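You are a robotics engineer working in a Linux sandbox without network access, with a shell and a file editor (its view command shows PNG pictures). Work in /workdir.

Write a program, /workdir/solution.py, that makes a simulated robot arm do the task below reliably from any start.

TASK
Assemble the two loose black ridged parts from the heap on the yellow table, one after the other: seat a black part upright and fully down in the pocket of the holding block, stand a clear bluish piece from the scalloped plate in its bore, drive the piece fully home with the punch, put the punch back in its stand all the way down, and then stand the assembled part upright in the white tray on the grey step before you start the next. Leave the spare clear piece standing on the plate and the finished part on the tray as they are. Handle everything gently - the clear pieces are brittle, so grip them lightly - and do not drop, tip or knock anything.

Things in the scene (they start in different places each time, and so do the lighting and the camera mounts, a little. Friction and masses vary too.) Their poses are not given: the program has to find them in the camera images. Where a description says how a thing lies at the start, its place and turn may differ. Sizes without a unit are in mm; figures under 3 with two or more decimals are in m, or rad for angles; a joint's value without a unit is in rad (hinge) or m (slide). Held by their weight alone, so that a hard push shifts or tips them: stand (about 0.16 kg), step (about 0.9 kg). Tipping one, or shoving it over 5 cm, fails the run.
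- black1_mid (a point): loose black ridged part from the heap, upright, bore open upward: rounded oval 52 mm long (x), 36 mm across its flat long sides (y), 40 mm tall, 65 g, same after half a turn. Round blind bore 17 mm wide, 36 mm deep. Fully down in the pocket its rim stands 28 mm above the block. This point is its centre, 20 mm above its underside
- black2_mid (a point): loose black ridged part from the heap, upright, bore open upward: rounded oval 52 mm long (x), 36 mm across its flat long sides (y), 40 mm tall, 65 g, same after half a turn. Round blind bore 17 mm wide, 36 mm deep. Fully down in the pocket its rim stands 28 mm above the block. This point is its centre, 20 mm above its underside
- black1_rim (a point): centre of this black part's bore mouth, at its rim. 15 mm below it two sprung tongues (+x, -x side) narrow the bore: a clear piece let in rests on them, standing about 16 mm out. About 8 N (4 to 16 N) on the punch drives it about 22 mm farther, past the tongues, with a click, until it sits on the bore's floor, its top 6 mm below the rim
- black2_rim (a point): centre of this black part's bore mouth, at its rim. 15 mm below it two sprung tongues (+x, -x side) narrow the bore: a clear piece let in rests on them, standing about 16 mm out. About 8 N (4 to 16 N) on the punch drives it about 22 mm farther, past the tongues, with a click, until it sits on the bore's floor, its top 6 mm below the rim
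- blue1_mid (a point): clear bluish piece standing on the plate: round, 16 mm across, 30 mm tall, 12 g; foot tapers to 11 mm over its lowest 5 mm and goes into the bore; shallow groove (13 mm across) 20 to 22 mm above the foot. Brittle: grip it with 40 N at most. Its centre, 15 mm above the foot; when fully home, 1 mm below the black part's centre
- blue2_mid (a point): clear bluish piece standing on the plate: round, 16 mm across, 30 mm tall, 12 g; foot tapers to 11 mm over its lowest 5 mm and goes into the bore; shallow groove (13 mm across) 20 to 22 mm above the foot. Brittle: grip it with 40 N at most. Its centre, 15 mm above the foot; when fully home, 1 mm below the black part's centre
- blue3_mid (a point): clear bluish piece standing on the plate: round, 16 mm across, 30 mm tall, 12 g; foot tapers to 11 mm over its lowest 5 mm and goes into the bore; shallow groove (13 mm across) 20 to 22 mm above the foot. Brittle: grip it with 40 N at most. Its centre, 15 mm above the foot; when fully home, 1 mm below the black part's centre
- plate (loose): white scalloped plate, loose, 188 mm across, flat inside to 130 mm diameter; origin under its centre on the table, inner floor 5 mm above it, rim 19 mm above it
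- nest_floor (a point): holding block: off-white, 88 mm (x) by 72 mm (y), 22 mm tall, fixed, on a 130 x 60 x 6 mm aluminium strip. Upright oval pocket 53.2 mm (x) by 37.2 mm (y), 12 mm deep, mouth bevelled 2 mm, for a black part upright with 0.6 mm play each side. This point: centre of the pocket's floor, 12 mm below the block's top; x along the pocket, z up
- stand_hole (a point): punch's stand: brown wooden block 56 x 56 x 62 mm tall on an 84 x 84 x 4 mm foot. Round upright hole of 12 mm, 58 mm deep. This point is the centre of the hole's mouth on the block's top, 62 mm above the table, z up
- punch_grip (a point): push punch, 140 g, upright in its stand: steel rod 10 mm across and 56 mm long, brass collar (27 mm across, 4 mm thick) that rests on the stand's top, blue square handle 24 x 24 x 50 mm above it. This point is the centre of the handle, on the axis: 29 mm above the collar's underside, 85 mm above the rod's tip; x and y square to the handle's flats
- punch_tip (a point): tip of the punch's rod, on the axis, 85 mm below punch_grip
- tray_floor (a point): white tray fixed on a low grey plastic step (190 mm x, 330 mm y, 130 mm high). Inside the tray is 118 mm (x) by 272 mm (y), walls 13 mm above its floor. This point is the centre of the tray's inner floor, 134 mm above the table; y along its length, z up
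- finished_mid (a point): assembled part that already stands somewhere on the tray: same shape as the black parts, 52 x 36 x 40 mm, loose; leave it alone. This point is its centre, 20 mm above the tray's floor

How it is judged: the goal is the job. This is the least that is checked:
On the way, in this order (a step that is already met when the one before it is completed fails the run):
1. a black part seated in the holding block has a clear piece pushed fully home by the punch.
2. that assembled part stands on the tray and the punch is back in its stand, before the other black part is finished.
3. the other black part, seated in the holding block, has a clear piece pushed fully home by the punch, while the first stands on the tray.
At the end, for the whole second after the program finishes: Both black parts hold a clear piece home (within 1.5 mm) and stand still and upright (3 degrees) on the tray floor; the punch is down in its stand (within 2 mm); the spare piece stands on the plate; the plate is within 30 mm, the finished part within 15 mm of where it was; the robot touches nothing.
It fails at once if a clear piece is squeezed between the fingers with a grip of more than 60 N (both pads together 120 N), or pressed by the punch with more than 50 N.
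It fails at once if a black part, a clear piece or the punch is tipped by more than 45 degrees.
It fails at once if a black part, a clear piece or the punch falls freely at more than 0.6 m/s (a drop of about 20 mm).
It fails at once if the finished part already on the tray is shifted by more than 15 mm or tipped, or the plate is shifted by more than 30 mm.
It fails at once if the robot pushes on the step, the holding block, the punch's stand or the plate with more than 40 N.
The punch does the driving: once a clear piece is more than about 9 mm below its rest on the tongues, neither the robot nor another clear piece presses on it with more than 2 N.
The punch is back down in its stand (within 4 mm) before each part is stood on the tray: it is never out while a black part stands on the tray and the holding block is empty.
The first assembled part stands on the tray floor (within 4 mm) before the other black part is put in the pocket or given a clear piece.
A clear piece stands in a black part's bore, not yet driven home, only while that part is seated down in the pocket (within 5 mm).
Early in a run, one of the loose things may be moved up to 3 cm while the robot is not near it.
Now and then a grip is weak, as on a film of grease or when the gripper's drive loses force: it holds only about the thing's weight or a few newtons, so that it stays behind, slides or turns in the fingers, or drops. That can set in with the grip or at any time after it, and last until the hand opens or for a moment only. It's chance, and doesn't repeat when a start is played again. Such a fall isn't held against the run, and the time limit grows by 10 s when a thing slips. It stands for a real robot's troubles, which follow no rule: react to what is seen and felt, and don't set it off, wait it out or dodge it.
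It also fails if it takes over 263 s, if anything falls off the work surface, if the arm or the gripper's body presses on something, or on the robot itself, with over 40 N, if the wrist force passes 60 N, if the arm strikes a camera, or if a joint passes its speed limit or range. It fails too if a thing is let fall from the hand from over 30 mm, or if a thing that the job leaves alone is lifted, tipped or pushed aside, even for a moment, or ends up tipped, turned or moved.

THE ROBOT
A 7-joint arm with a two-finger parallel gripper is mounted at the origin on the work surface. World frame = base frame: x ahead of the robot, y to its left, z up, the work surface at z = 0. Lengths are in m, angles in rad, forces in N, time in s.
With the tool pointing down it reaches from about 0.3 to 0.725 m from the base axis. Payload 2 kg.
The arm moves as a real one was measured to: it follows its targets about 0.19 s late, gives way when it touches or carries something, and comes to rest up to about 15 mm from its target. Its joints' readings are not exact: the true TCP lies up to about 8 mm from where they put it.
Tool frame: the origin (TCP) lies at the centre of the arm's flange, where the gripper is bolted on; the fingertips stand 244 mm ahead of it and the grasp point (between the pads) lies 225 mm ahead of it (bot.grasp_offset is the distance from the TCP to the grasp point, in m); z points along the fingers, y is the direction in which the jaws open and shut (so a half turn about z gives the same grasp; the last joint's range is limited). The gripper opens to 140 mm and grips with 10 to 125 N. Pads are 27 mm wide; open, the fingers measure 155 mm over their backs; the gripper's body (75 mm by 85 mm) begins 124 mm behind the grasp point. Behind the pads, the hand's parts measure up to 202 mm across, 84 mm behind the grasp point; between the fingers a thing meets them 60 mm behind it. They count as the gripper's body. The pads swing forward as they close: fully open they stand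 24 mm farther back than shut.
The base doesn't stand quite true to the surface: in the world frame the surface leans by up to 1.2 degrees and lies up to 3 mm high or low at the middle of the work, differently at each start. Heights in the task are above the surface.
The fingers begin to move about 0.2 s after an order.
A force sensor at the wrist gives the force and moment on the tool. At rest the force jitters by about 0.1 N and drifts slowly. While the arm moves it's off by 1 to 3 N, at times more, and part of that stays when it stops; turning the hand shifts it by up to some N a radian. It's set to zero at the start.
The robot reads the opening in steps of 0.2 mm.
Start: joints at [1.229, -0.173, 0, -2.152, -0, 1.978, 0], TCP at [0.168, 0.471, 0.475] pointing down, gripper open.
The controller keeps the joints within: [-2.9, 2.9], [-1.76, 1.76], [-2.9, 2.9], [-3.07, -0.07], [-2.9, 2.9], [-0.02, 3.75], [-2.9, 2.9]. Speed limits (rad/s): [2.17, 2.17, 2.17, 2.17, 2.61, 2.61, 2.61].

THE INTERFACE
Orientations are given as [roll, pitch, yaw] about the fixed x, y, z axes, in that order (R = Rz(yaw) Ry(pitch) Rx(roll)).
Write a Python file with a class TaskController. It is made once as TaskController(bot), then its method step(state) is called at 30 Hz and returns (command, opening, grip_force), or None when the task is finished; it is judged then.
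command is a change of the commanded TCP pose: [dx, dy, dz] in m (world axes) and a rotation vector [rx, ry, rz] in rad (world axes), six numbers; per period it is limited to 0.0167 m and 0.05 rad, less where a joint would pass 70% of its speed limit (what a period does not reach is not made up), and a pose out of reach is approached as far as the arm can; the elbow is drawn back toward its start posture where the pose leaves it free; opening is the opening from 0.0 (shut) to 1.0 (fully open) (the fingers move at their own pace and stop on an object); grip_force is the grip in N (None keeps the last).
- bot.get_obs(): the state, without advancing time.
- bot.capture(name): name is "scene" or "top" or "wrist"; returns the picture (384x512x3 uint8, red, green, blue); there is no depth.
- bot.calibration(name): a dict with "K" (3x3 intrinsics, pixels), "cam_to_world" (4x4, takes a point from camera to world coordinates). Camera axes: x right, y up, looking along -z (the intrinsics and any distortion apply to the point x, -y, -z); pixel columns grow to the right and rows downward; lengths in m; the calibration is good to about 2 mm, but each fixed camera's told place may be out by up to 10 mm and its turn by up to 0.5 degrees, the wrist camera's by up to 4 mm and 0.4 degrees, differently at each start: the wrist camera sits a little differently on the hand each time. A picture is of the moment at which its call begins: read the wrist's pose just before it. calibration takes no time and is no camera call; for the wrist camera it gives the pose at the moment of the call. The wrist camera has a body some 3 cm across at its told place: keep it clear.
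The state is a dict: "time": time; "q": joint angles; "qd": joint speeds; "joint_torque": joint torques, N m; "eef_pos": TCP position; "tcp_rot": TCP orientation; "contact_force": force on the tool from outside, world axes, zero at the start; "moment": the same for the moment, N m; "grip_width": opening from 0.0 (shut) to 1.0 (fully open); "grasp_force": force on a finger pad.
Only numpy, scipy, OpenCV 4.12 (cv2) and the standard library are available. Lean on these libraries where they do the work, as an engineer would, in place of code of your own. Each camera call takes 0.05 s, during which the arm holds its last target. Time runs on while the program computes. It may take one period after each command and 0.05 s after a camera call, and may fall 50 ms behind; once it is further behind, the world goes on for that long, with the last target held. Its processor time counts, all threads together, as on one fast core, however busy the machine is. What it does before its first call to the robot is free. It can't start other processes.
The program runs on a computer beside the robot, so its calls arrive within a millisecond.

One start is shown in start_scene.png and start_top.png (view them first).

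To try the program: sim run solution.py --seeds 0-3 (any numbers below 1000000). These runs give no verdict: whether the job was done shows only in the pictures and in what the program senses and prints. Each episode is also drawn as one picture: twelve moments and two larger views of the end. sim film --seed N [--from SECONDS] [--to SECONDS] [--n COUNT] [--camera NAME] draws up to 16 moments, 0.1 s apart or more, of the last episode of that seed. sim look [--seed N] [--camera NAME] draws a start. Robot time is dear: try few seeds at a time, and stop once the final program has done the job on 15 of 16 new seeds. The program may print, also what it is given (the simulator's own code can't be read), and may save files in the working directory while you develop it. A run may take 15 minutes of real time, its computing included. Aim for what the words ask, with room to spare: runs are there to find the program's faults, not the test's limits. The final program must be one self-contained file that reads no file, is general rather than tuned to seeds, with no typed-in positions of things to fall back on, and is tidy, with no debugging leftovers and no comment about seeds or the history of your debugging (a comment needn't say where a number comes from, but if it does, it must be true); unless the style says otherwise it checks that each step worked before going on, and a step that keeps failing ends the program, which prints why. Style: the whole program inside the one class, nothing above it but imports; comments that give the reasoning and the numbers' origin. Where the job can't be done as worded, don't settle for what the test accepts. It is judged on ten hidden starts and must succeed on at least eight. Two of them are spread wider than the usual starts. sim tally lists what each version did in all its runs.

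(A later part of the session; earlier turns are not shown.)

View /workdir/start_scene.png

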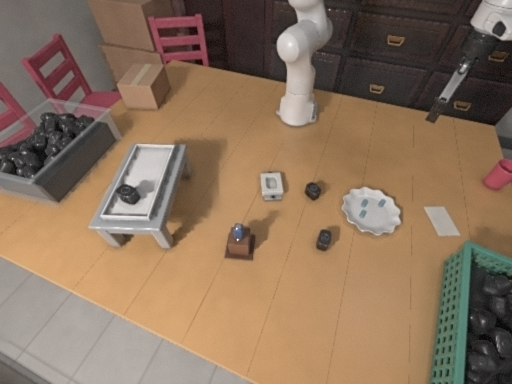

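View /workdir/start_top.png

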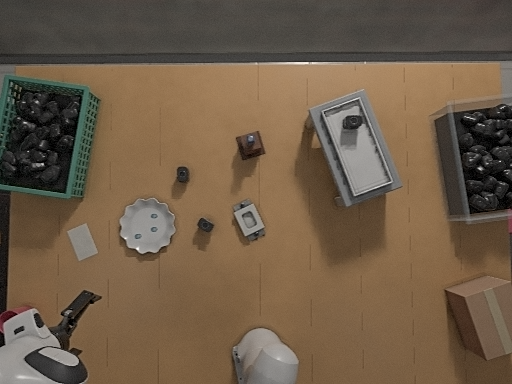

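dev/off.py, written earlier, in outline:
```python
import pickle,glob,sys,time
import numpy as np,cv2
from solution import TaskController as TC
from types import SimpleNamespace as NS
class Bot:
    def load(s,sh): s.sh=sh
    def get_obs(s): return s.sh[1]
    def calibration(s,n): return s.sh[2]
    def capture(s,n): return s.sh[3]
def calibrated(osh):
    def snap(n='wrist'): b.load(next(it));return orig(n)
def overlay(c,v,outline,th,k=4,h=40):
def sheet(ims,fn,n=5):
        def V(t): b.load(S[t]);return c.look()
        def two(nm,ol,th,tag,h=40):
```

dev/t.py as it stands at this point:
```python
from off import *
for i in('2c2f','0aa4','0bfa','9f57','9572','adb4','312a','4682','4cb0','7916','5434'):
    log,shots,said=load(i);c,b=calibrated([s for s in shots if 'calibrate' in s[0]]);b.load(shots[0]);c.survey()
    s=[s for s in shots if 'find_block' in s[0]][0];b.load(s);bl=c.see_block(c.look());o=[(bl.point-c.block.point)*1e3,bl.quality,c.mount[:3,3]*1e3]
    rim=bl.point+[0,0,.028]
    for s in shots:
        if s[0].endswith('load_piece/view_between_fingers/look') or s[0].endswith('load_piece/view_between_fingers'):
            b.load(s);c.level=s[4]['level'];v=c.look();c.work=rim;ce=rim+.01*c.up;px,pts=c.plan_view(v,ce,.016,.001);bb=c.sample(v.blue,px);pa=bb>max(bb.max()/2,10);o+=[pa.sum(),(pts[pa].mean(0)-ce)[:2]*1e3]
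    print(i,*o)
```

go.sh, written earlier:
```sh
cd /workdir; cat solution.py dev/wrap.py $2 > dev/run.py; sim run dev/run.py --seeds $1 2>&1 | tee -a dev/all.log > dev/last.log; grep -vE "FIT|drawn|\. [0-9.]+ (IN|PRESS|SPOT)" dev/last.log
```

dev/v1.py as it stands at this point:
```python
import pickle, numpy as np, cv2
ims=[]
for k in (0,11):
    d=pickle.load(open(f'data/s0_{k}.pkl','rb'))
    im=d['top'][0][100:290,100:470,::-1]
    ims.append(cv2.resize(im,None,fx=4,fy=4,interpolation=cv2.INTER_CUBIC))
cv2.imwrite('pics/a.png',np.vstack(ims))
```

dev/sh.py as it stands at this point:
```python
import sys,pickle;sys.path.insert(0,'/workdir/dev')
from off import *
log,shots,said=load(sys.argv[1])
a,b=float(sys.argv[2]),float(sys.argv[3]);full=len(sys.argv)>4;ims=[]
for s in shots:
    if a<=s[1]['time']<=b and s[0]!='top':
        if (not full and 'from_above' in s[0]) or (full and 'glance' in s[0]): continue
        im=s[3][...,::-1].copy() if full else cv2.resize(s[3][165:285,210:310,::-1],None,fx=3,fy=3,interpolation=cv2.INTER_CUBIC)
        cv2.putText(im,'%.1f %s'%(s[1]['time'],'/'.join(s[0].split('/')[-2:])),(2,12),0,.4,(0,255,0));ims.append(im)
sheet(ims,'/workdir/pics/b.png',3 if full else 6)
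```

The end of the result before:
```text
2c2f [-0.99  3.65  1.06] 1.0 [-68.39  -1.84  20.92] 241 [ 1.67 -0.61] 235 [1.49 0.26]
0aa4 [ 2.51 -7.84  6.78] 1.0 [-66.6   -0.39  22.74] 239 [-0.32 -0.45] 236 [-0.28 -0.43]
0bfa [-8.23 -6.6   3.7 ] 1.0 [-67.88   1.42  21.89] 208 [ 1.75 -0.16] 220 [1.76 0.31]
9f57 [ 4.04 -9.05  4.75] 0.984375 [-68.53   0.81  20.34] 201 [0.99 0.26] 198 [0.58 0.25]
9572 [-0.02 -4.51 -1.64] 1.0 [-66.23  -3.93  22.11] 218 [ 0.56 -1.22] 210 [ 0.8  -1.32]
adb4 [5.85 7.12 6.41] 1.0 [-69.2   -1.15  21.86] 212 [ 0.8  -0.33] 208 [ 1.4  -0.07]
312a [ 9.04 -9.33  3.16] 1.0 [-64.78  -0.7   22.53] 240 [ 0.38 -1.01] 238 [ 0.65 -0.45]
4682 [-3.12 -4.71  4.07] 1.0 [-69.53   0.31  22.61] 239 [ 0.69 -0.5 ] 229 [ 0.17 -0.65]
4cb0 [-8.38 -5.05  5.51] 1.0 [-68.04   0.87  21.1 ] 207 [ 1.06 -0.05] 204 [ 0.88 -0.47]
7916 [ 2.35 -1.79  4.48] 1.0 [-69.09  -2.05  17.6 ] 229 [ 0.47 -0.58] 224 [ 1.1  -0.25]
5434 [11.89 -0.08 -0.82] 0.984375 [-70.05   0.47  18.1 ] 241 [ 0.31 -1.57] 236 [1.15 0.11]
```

```bash
cd /workdir; bash dev/go.sh 19-22; grep -E "seed 19" -A70 dev/last.log | head -80; grep SPOT dev/last.log
cat > dev/probe1.py <<'E'
import numpy as np, pickle
class TaskController:
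    def __init__(s, bot): s.bot=bot
    def step(s, st):
        c=s.bot.calibration('top');im=s.bot.capture('top');k='%04x'%(int(im.astype(np.int64).sum())%65536);print(k)
        pickle.dump(('top',st,c,im),open('/workdir/data/t_%s.pkl'%k,'wb'))
E
sim run dev/probe1.py --seeds 100-139 > dev/probe1.log; tail -3 dev/probe1.log
```

```text
seed 19: ran (162.47 s, 0.46 s of it while the program computed)
  peaks (forces smoothed over 0.04 s; joint_speed as a share of its limit): {'wrist_N': 14.25, 'joint_speed': 0.45}
  printed:
    id b902
    [ 119.7 s] the clear piece slips: 10 N, slid -0 mm
    [ 161.0 s] both parts are assembled and stand on the tray
seed 20: ran (164.2 s, 0.38 s of it while the program computed)
  peaks (forces smoothed over 0.04 s; joint_speed as a share of its limit): {'wrist_N': 13.84, 'joint_speed': 0.52}
  printed:
    id 0b5c
    [  27.7 s] the clear piece slips: 12 N, slid 0 mm
    [  28.7 s] the clear piece did not come up with the fingers; looking again
    [  48.7 s] the punch slips: 24 N, slid 0 mm
    [  50.0 s] the punch did not come up with the fingers; looking again
    [  76.9 s] no upright black part is in sight; looking again
    [ 162.7 s] both parts are assembled and stand on the tray
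seed 21: ran (165.32 s, 0.4 s of it while the program computed)
  peaks (forces smoothed over 0.04 s; joint_speed as a share of its limit): {'wrist_N': 13.33, 'joint_speed': 0.49}
  printed:
    id 2e8b
    [ 147.9 s] the black part slips: 27 N, slid -0 mm
    [ 151.6 s] the black part is set down for a fresh grip; looking again
    [ 163.8 s] both parts are assembled and stand on the tray
seed 22: ran (73.63 s, 0.3 s of it while the program computed)
  peaks (forces smoothed over 0.04 s; joint_speed as a share of its limit): {'wrist_N': 12.34, 'joint_speed': 0.47}
  printed:
    id 5621
    [  66.7 s] no upright black part is in sight; looking again
    [  68.0 s] no upright black part is in sight; looking again
    [  69.3 s] no upright black part is in sight; looking again
    [  70.6 s] no upright black part is in sight; looking again
    [  71.9 s] no upright black part is in sight; looking again
    [  72.3 s] stopping: find_tray keeps failing: no upright black part is in sight
4 run
seed 19: ran (162.47 s, 0.46 s of it while the program computed)
  peaks (forces smoothed over 0.04 s; joint_speed as a share of its limit): {'wrist_N': 14.25, 'joint_speed': 0.45}
  printed:
      . 6.5 FIT see_block block q 1.00 d [0.1 0.2 0.5] h 20.5 at [ 417. -111.]
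      . 8.1 FIT close_look block q 0.95 d [0.  0.  0.8] h 21.3 at [ 417. -111.]
      . 11.3 FIT see_parts part q 1.00 d [ 0.5 -0.3  3.3] h 43.3 at [491. 177.]
      . 12.8 FIT close_look part q 1.00 d [0.1 0.  0.7] h 44.0 at [491. 177.]
      . 21.5 IN black part [  0.1   0.2 -12.3] slid -0.4
    id b902
      . 23.2 FIT part_in_pocket part q 0.90 d [ 0.  -0.1 -0.1] h 49.7 at [ 417. -112.]
      . 28.3 FIT see_pieces piece q 0.00 d [ 1.3 -1.   0. ] h 35.0 at [584. 333.]
      . 28.3 FIT see_pieces piece q 1.00 d [ 2.2 -1.4  0. ] h 35.0 at [489. 426.]
      . 28.3 FIT see_pieces piece q 1.00 d [ 0.6  2.4 -0. ] h 34.9 at [521. 362.]
      . 28.3 FIT see_pieces piece q 0.19 d [-4.4 -3.6 -0. ] h 35.0 at [598. 458.]
      . 28.3 FIT see_pieces piece q 0.22 d [-5.1  1.3 -0. ] h 35.0 at [606. 369.]
      . 28.3 FIT see_pieces piece q 1.00 d [-2.5 -0.9 -0. ] h 35.0 at [554. 416.]
      . 31.4 FIT close_look piece q 1.00 d [-0.1  0.1 -0.1] h 34.9 at [521. 363.]
      . 40.0 IN clear piece [ -0.1   0.1 -14.5] slid -0.2
      . 44.0 FIT see_punch punch q 0.89 d [-0.4 -0.9  0. ] h 118.0 at [536.   8.]
      . 45.4 FIT close_look punch q 0.90 d [0.1 0.1 0.5] h 118.6 at [536.   8.]
      . 55.4 PRESS [ 1.  -0.1 -6.7] F 11.1
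      . 58.5 FIT see_hole hole q 0.94 d [-0.2 -0.3  0. ] h 62.2 at [537.   9.]
      . 62.8 IN punch [  1.4   0.7 -56. ] slid -0.2
      . 64.4 FIT stow_punch punch q 0.91 d [ 0.4  0.1 -0. ] h 118.2 at [537.   8.]
      . 70.6 FIT find_tray tray q 1.00 d [ 0.8 -8.1 -0. ] h 134.0 at [ 556. -406.]
      . 70.6 FIT see_parts part q 1.00 d [-0.2 -0.3  1.5] h 175.6 at [ 608. -371.]
      . 70.6 FIT see_parts part q 0.13 d [-1.2  1.5 -0.3] h 173.7 at [ 679. -398.]
      . 70.6 FIT see_parts part q 0.23 d [-2.8 -3.8  6.4] h 180.5 at [ 639. -318.]
      . 76.9 FIT part_in_pocket part q 0.90 d [ 0.1 -0.1 -0. ] h 49.6 at [ 417. -112.]
      . 76.9 SPOT [-16.  16.] others [[62.0, 10.0]]
      . 87.1 FIT deliver part q 0.94 d [-0.5  0.1 -0.4] h 175.7 at [ 535. -399.]
      . 91.2 FIT see_parts part q 0.96 d [-0.1 -0.1  1.3] h 41.3 at [664.  71.]
      . 94.8 FIT close_look part q 0.97 d [ 0.1  0.1 -0.2] h 41.2 at [664.  71.]
      . 103.3 IN black part [  0.6   0.  -13.4] slid 0.2
      . 105.2 FIT part_in_pocket part q 0.90 d [ 0.3 -0.  -0.1] h 49.7 at [ 417. -111.]
      . 110.3 FIT see_pieces piece q 1.00 d [ 1.9 -1.2 -0. ] h 35.0 at [488. 426.]
      . 110.3 FIT see_pieces piece q 0.06 d [2.2 1.  0. ] h 35.0 at [584. 334.]
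      . 110.3 FIT see_pieces piece q 0.19 d [-4.3  1.2 -0. ] h 35.0 at [606. 369.]
      . 110.3 FIT see_pieces piece q 0.25 d [-4.1 -4.3 -0. ] h 35.1 at [598. 456.]
      . 110.3 FIT see_pieces piece q 1.00 d [-2.7 -1.  -0. ] h 35.0 at [554. 416.]
      . 110.3 FIT see_pieces piece q 0.16 d [-2.3  3.2 -0. ] h 35.0 at [565. 492.]
      . 113.4 FIT close_look piece q 1.00 d [-0.   0.2 -0.3] h 34.7 at [488. 426.]
    [ 119.7 s] the clear piece slips: 10 N, slid -0 mm
      . 123.3 IN clear piece [  0.1   0.  -14.4] slid 0.2
      . 127.2 FIT see_punch punch q 0.92 d [-0.3 -0.1 -0. ] h 118.0 at [537.   8.]
      . 128.6 FIT close_look punch q 0.91 d [ 0.   0.1 -0. ] h 118.0 at [537.   8.]
      . 138.8 PRESS [ 1.1 -0.3 -6.7] F 13.1
      . 141.8 FIT see_hole hole q 1.00 d [ 0.2 -0.1  0. ] h 61.9 at [538.   9.]
      . 146.3 IN punch [  1.7   0.7 -56.1] slid -0.2
      . 147.8 FIT stow_punch punch q 0.84 d [ 0.6  0.1 -0. ] h 117.9 at [538.   8.]
      . 149.7 FIT part_in_pocket part q 0.93 d [ 0.3 -0.  -0.1] h 49.6 at [ 417. -111.]
      . 149.7 SPOT [-96.   0.] others [[63.0, 9.0], [-16.0, 15.0]]
      . 160.1 FIT deliver part q 0.99 d [-0.5  0.1 -1. ] h 173.9 at [ 469. -447.]
    [ 161.0 s] both parts are assembled and stand on the tray
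seed 20: ran (164.2 s, 0.38 s of it while the program computed)
  peaks (forces smoothed over 0.04 s; joint_speed as a share of its limit): {'wrist_N': 13.84, 'joint_speed': 0.52}
  printed:
      . 6.7 FIT see_block block q 1.00 d [-0.3 -0.1  5.3] h 25.3 at [ 489. -131.]
      . 7.9 FIT close_look block q 0.99 d [-0.   0.   0.3] h 25.6 at [ 489. -131.]
      . 9.7 FIT see_parts part q 0.94 d [-0.6 -0.4 -3. ] h 37.0 at [413.  40.]
      . 11.2 FIT close_look part q 0.97 d [0.1 0.1 1.3] h 38.4 at [413.  40.]
      . 18.5 IN black part [ -0.3  -0.4 -11.8] slid 0.0
      . 20.4 FIT part_in_pocket part q 0.97 d [-0.   0.  -0.1] h 50.4 at [ 489. -131.]
    id 0b5c
      . 23.7 FIT see_pieces piece q 0.16 d [-4.6  2.   0. ] h 35.0 at [562. 223.]
      . 23.7 FIT see_pieces piece q 1.00 d [ 0.7 -1.7 -0. ] h 35.0 at [502. 326.]
      . 23.7 FIT see_pieces piece q 0.16 d [-2.5 -1.3 -0. ] h 35.0 at [537. 375.]
      . 23.7 FIT see_pieces piece q 1.00 d [-1.8  0.8 -0. ] h 35.0 at [546. 274.]
      . 23.7 FIT see_pieces piece q 0.19 d [-4.5  3.3  0. ] h 35.1 at [588. 262.]
      . 23.7 FIT see_pieces piece q 1.00 d [ 0.8  1.5 -0. ] h 35.0 at [497. 277.]
      . 25.1 FIT close_look piece q 1.00 d [-0.2  0.1  0.6] h 35.6 at [546. 274.]
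--
seed 19 drawn, picture: /workdir/pics/film_36_19.png
seed 20 drawn, picture: /workdir/pics/film_36_20.png
seed 21 drawn, picture: /workdir/pics/film_36_21.png
seed 22 drawn, picture: /workdir/pics/film_36_22.png
4 run
      . 76.9 SPOT [-16.  16.] others [[62.0, 10.0]]
      . 149.7 SPOT [-96.   0.] others [[63.0, 9.0], [-16.0, 15.0]]
      . 83.3 SPOT [72. 16.] others [[-53.0, -1.0]]
      . 151.9 SPOT [ 12. -16.] others [[-53.0, -1.0], [73.0, 16.0]]
      . 73.3 SPOT [88. 16.] others [[-58.0, 12.0]]
      . 144.3 SPOT [ 12. -16.] others [[-58.0, 12.0], [88.0, 16.0]]
      . 152.8 SPOT [ 12. -16.] others [[-58.0, 12.0], [88.0, 16.0]]
  printed:
    badf
40 run
```

```bash
cd /workdir; grep -A400 "seed 22" dev/last.log | grep -E " (6[5-9]|7.)\.. FIT"; cat > dev/t.py <<'E'
from off import *
ims=[]
for i in('5621','0b5c','b902','2e8b'):
    log,shots,said=load(i)
    s=[s for s in shots if 'find_tray' in s[0]][0];ims.append(s[3][...,::-1])
sheet(ims,'pics/a.png',2)
ims=[]
for f in sorted(glob.glob('data/t_*')):
    s=pickle.load(open(f,'rb'));b=Bot();b.load(s);c=TC(b);im=s[3][...,::-1].copy()
    try:
        c.survey();v=c.snap('top')
        def P(p): return tuple(c.project(v.K,v.pose,p).round().astype(int).tolist())
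        for p,col,r in[(c.plate,(255,0,0),30),(c.block.point,(0,255,255),8),(c.hole,(255,0,255),12)]+[(p,(0,255,0),12) for p in c.loose_parts]: cv2.circle(im,P(p),r,col)
        cv2.polylines(im,[np.array([P(c.tray.point+c.upright(c.tray.yaw)@[a*.165,bb*.095,0]) for a,bb in((1,1),(1,-1),(-1,-1),(-1,1))])],True,(0,0,255))
    except Exception as e: print(f,repr(e))
    im=im[60:290,90:460].copy();cv2.putText(im,f[7:11],(3,12),0,.4,(255,255,255));ims.append(im)
sheet(ims,'pics/b.png',5)
E
python3 dev/t.py
```

View /workdir/pics/a.png

View /workdir/pics/b.png

```text
      . 66.7 FIT find_tray tray q 0.97 d [ 1.5 -4.5 -0. ] h 133.9 at [ 471. -342.]
      . 66.7 FIT see_parts part q 0.20 d [  6.2   2.9 -11.9] h 162.1 at [ 601. -327.]
      . 68.0 FIT find_tray tray q 0.99 d [ 0.  -0.1 -0.1] h 133.9 at [ 471. -342.]
      . 68.0 FIT see_parts part q 0.16 d [-0.3  1.  -1.2] h 172.7 at [ 596. -329.]
      . 69.3 FIT find_tray tray q 1.00 d [-0.   0.  -0.1] h 133.9 at [ 471. -342.]
      . 69.3 FIT see_parts part q 0.18 d [-6.3 -0.3  8.7] h 182.7 at [ 590. -330.]
      . 70.6 FIT find_tray tray q 1.00 d [-0.  -0.  -0.1] h 133.9 at [ 471. -342.]
      . 70.6 FIT see_parts part q 0.20 d [-1.4 -0.3  0.4] h 174.3 at [ 595. -330.]
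      . 71.9 FIT find_tray tray q 1.00 d [ 0.  -0.  -0.1] h 133.9 at [ 471. -342.]
      . 71.9 FIT see_parts part q 0.21 d [-2.4  0.4  2.9] h 176.8 at [ 594. -330.]
```

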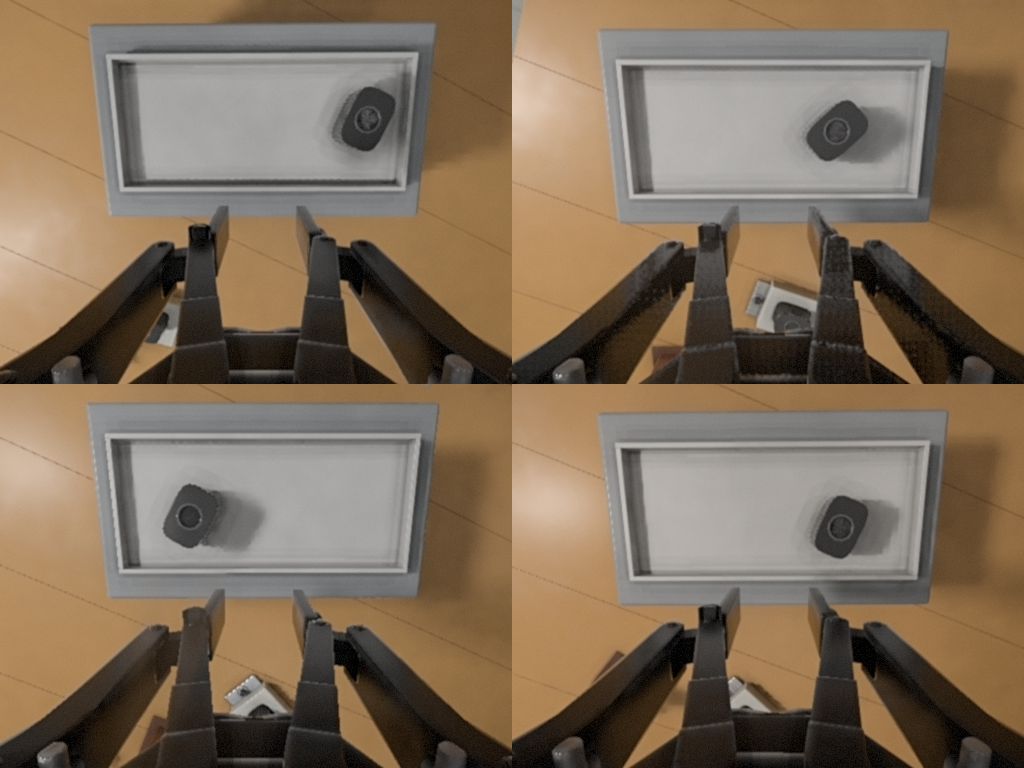

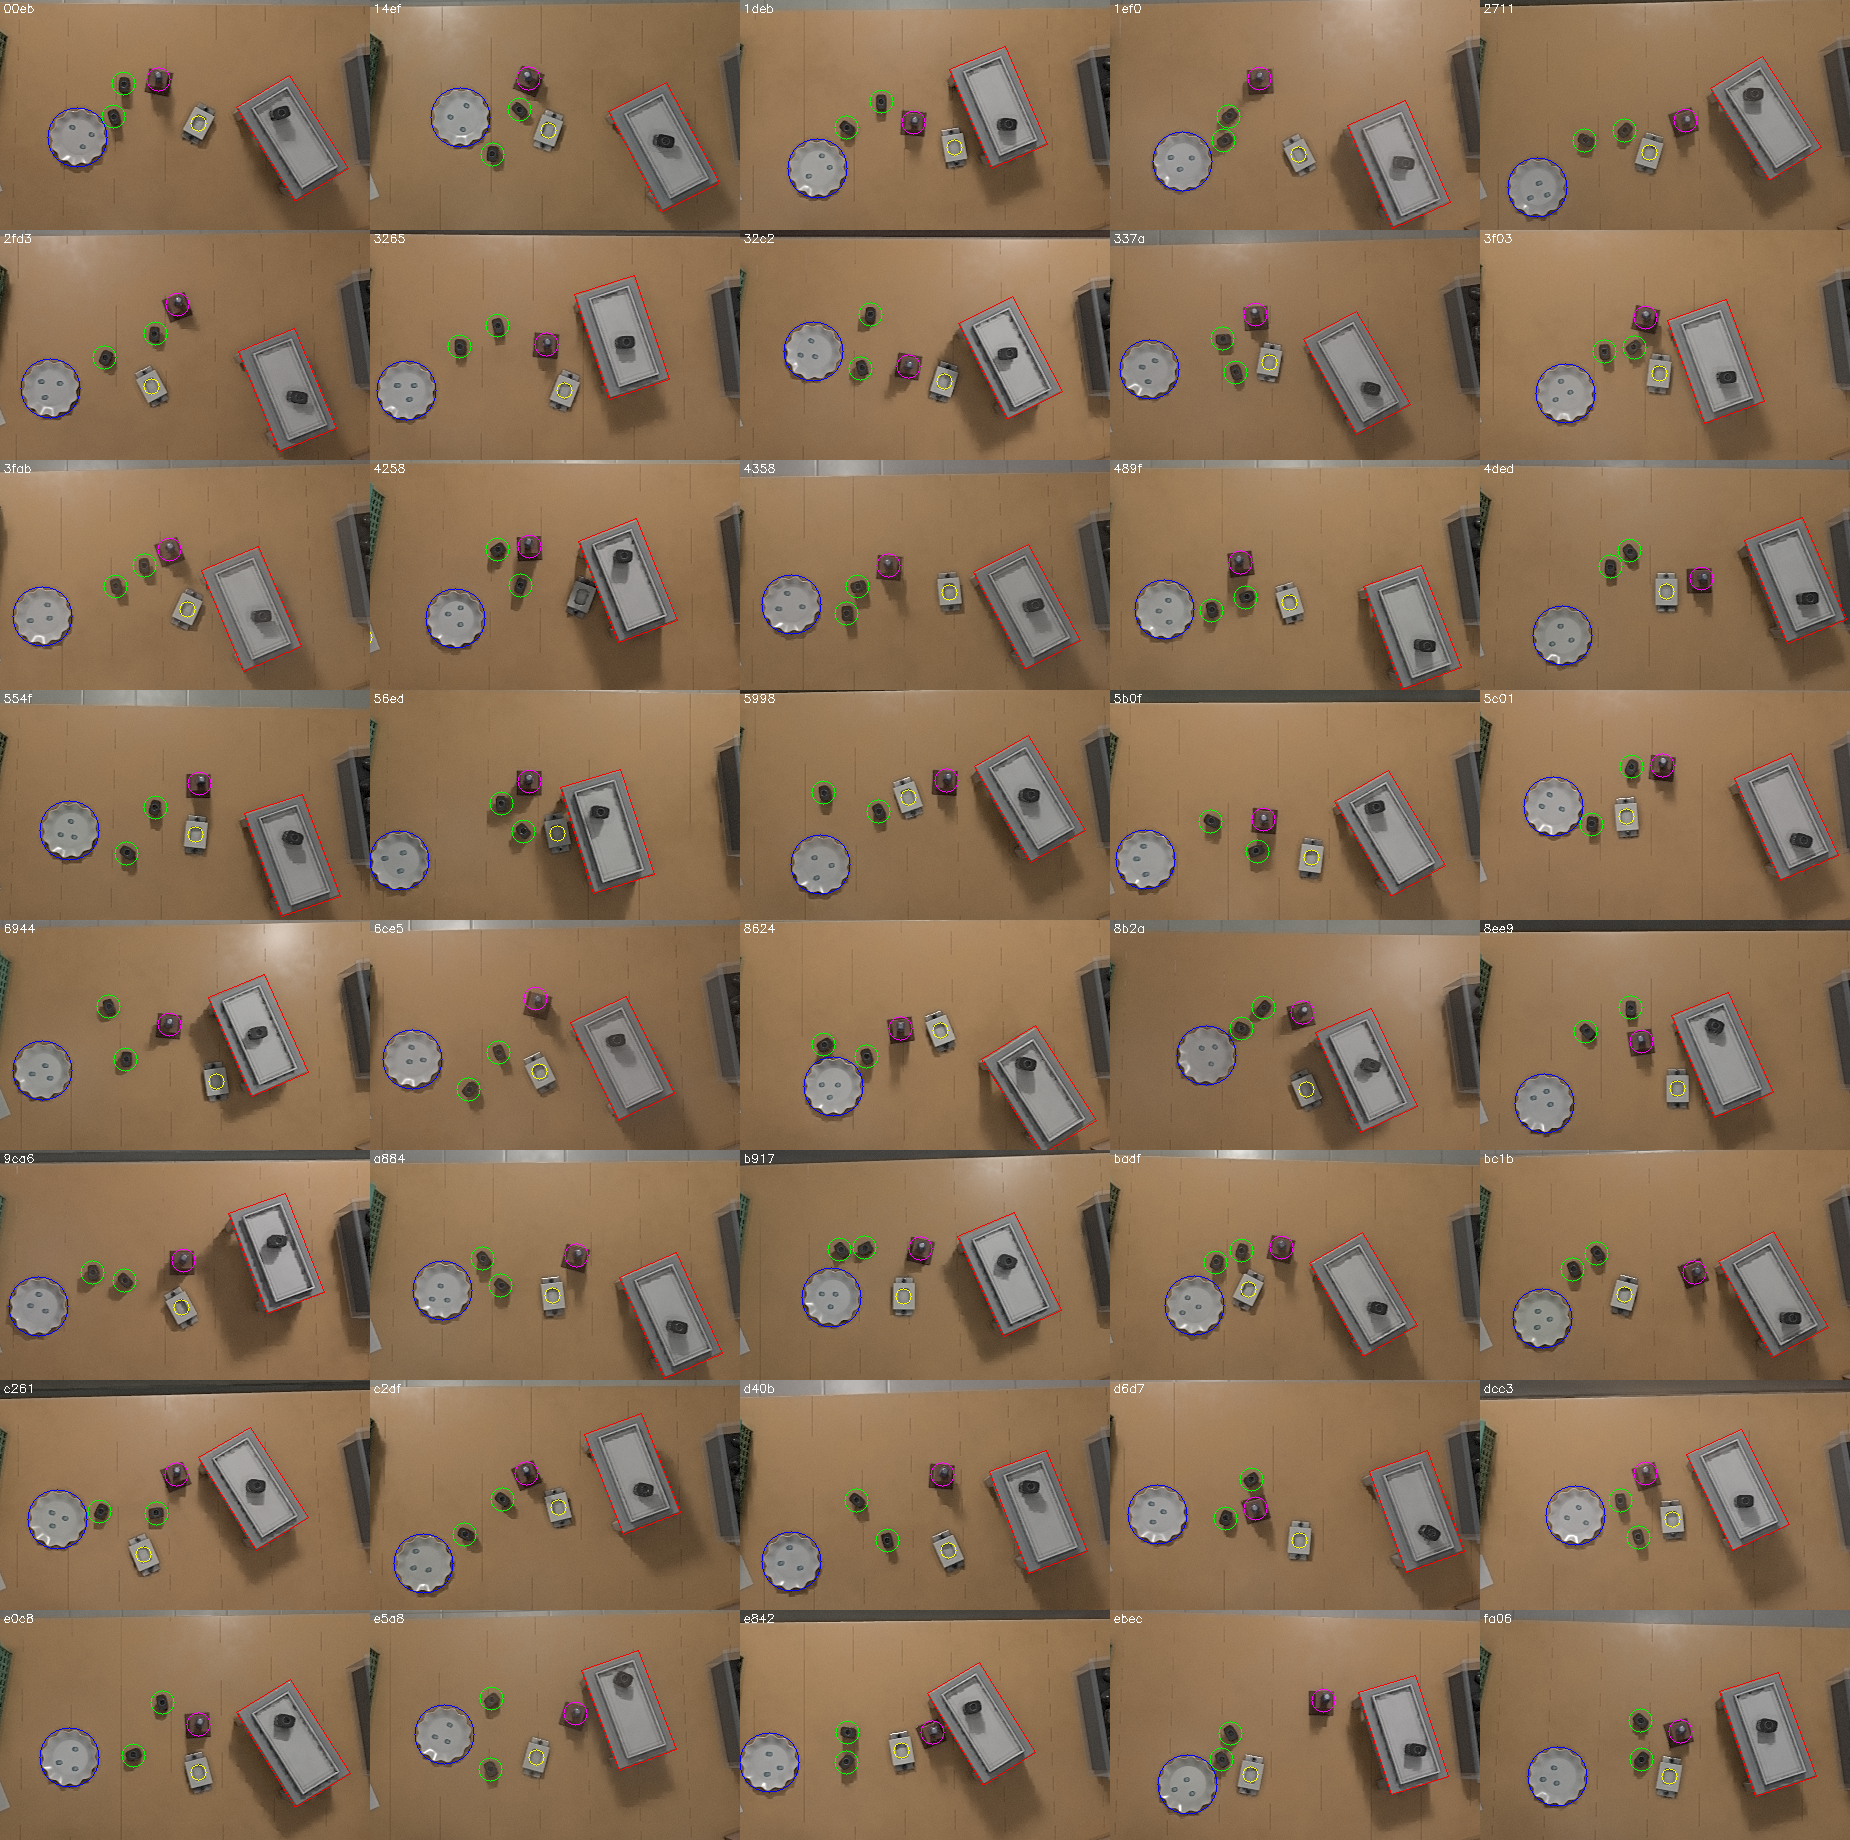

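```bash
cd /workdir; cat > dev/t.py <<'E'
from off import *
rows=[]
ids=[l.strip() for l in open('dev/probe1.log') if len(l.strip())==4];seed={k:100+i for i,k in enumerate(ids)}
for f in sorted(glob.glob('data/t_*')):
    s=pickle.load(open(f,'rb'));b=Bot();b.load(s);c=TC(b);c.survey()
    def ds(p): l=np.abs((p-c.tray.point)@c.upright(c.tray.yaw))[:2]-[.165,.095];return np.linalg.norm(np.maximum(l,0))
    A=c.apart;L=c.loose_parts
    rows.append([seed[f[7:11]]/1e3,ds(c.block.point),ds(c.hole),A(c.hole,c.block.point),min(A(p,c.hole) for p in L),A(*L),min(A(p,c.plate) for p in L),min(A(p,c.block.point) for p in L),np.hypot(*c.hole[:2]),max(np.hypot(*p[:2]) for p in L),np.hypot(*c.tray.point[:2]),np.hypot(*c.plate[:2])])
R=np.array(rows)*1e3
for j,n in enumerate('block-step stand-step stand-block part-stand part-part part-plate part-block rstand rpart rtray rplate'.split(),1):
    o=np.argsort(R[:,j]*(1 if j<8 else -1))[:6];print(n,[(int(R[i,0]),int(R[i,j])) for i in o])
print(seed['4258'])
ims=[cv2.resize(pickle.load(open(f'data/t_{k}.pkl','rb'))[3][120:270,220:370,::-1],None,fx=4,fy=4,interpolation=cv2.INTER_CUBIC) for k in('4258','56ed','e842')];sheet(ims,'pics/a.png',3)
E
python3 dev/t.py
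```

View /workdir/pics/a.png

```text
block-step [(114, 40), (110, 60), (120, 61), (137, 65), (136, 73), (121, 76)]
stand-step [(111, 39), (122, 51), (136, 68), (118, 68), (132, 74), (115, 81)]
stand-block [(105, 115), (111, 115), (103, 130), (115, 130), (123, 131), (108, 147)]
part-stand [(100, 96), (101, 100), (119, 100), (128, 101), (136, 102), (117, 102)]
part-part [(116, 80), (106, 81), (105, 82), (109, 90), (139, 95), (118, 95)]
part-plate [(112, 137), (109, 138), (103, 139), (101, 141), (132, 145), (127, 149)]
part-block [(108, 105), (115, 106), (109, 107), (125, 109), (114, 112), (101, 115)]
rstand [(102, 714), (138, 713), (126, 713), (119, 707), (101, 702), (112, 697)]
rpart [(123, 714), (127, 706), (137, 705), (101, 704), (112, 702), (106, 693)]
rtray [(105, 717), (135, 717), (107, 714), (109, 693), (108, 686), (128, 682)]
rplate [(102, 685), (132, 663), (123, 659), (111, 658), (138, 655), (101, 653)]
131
```

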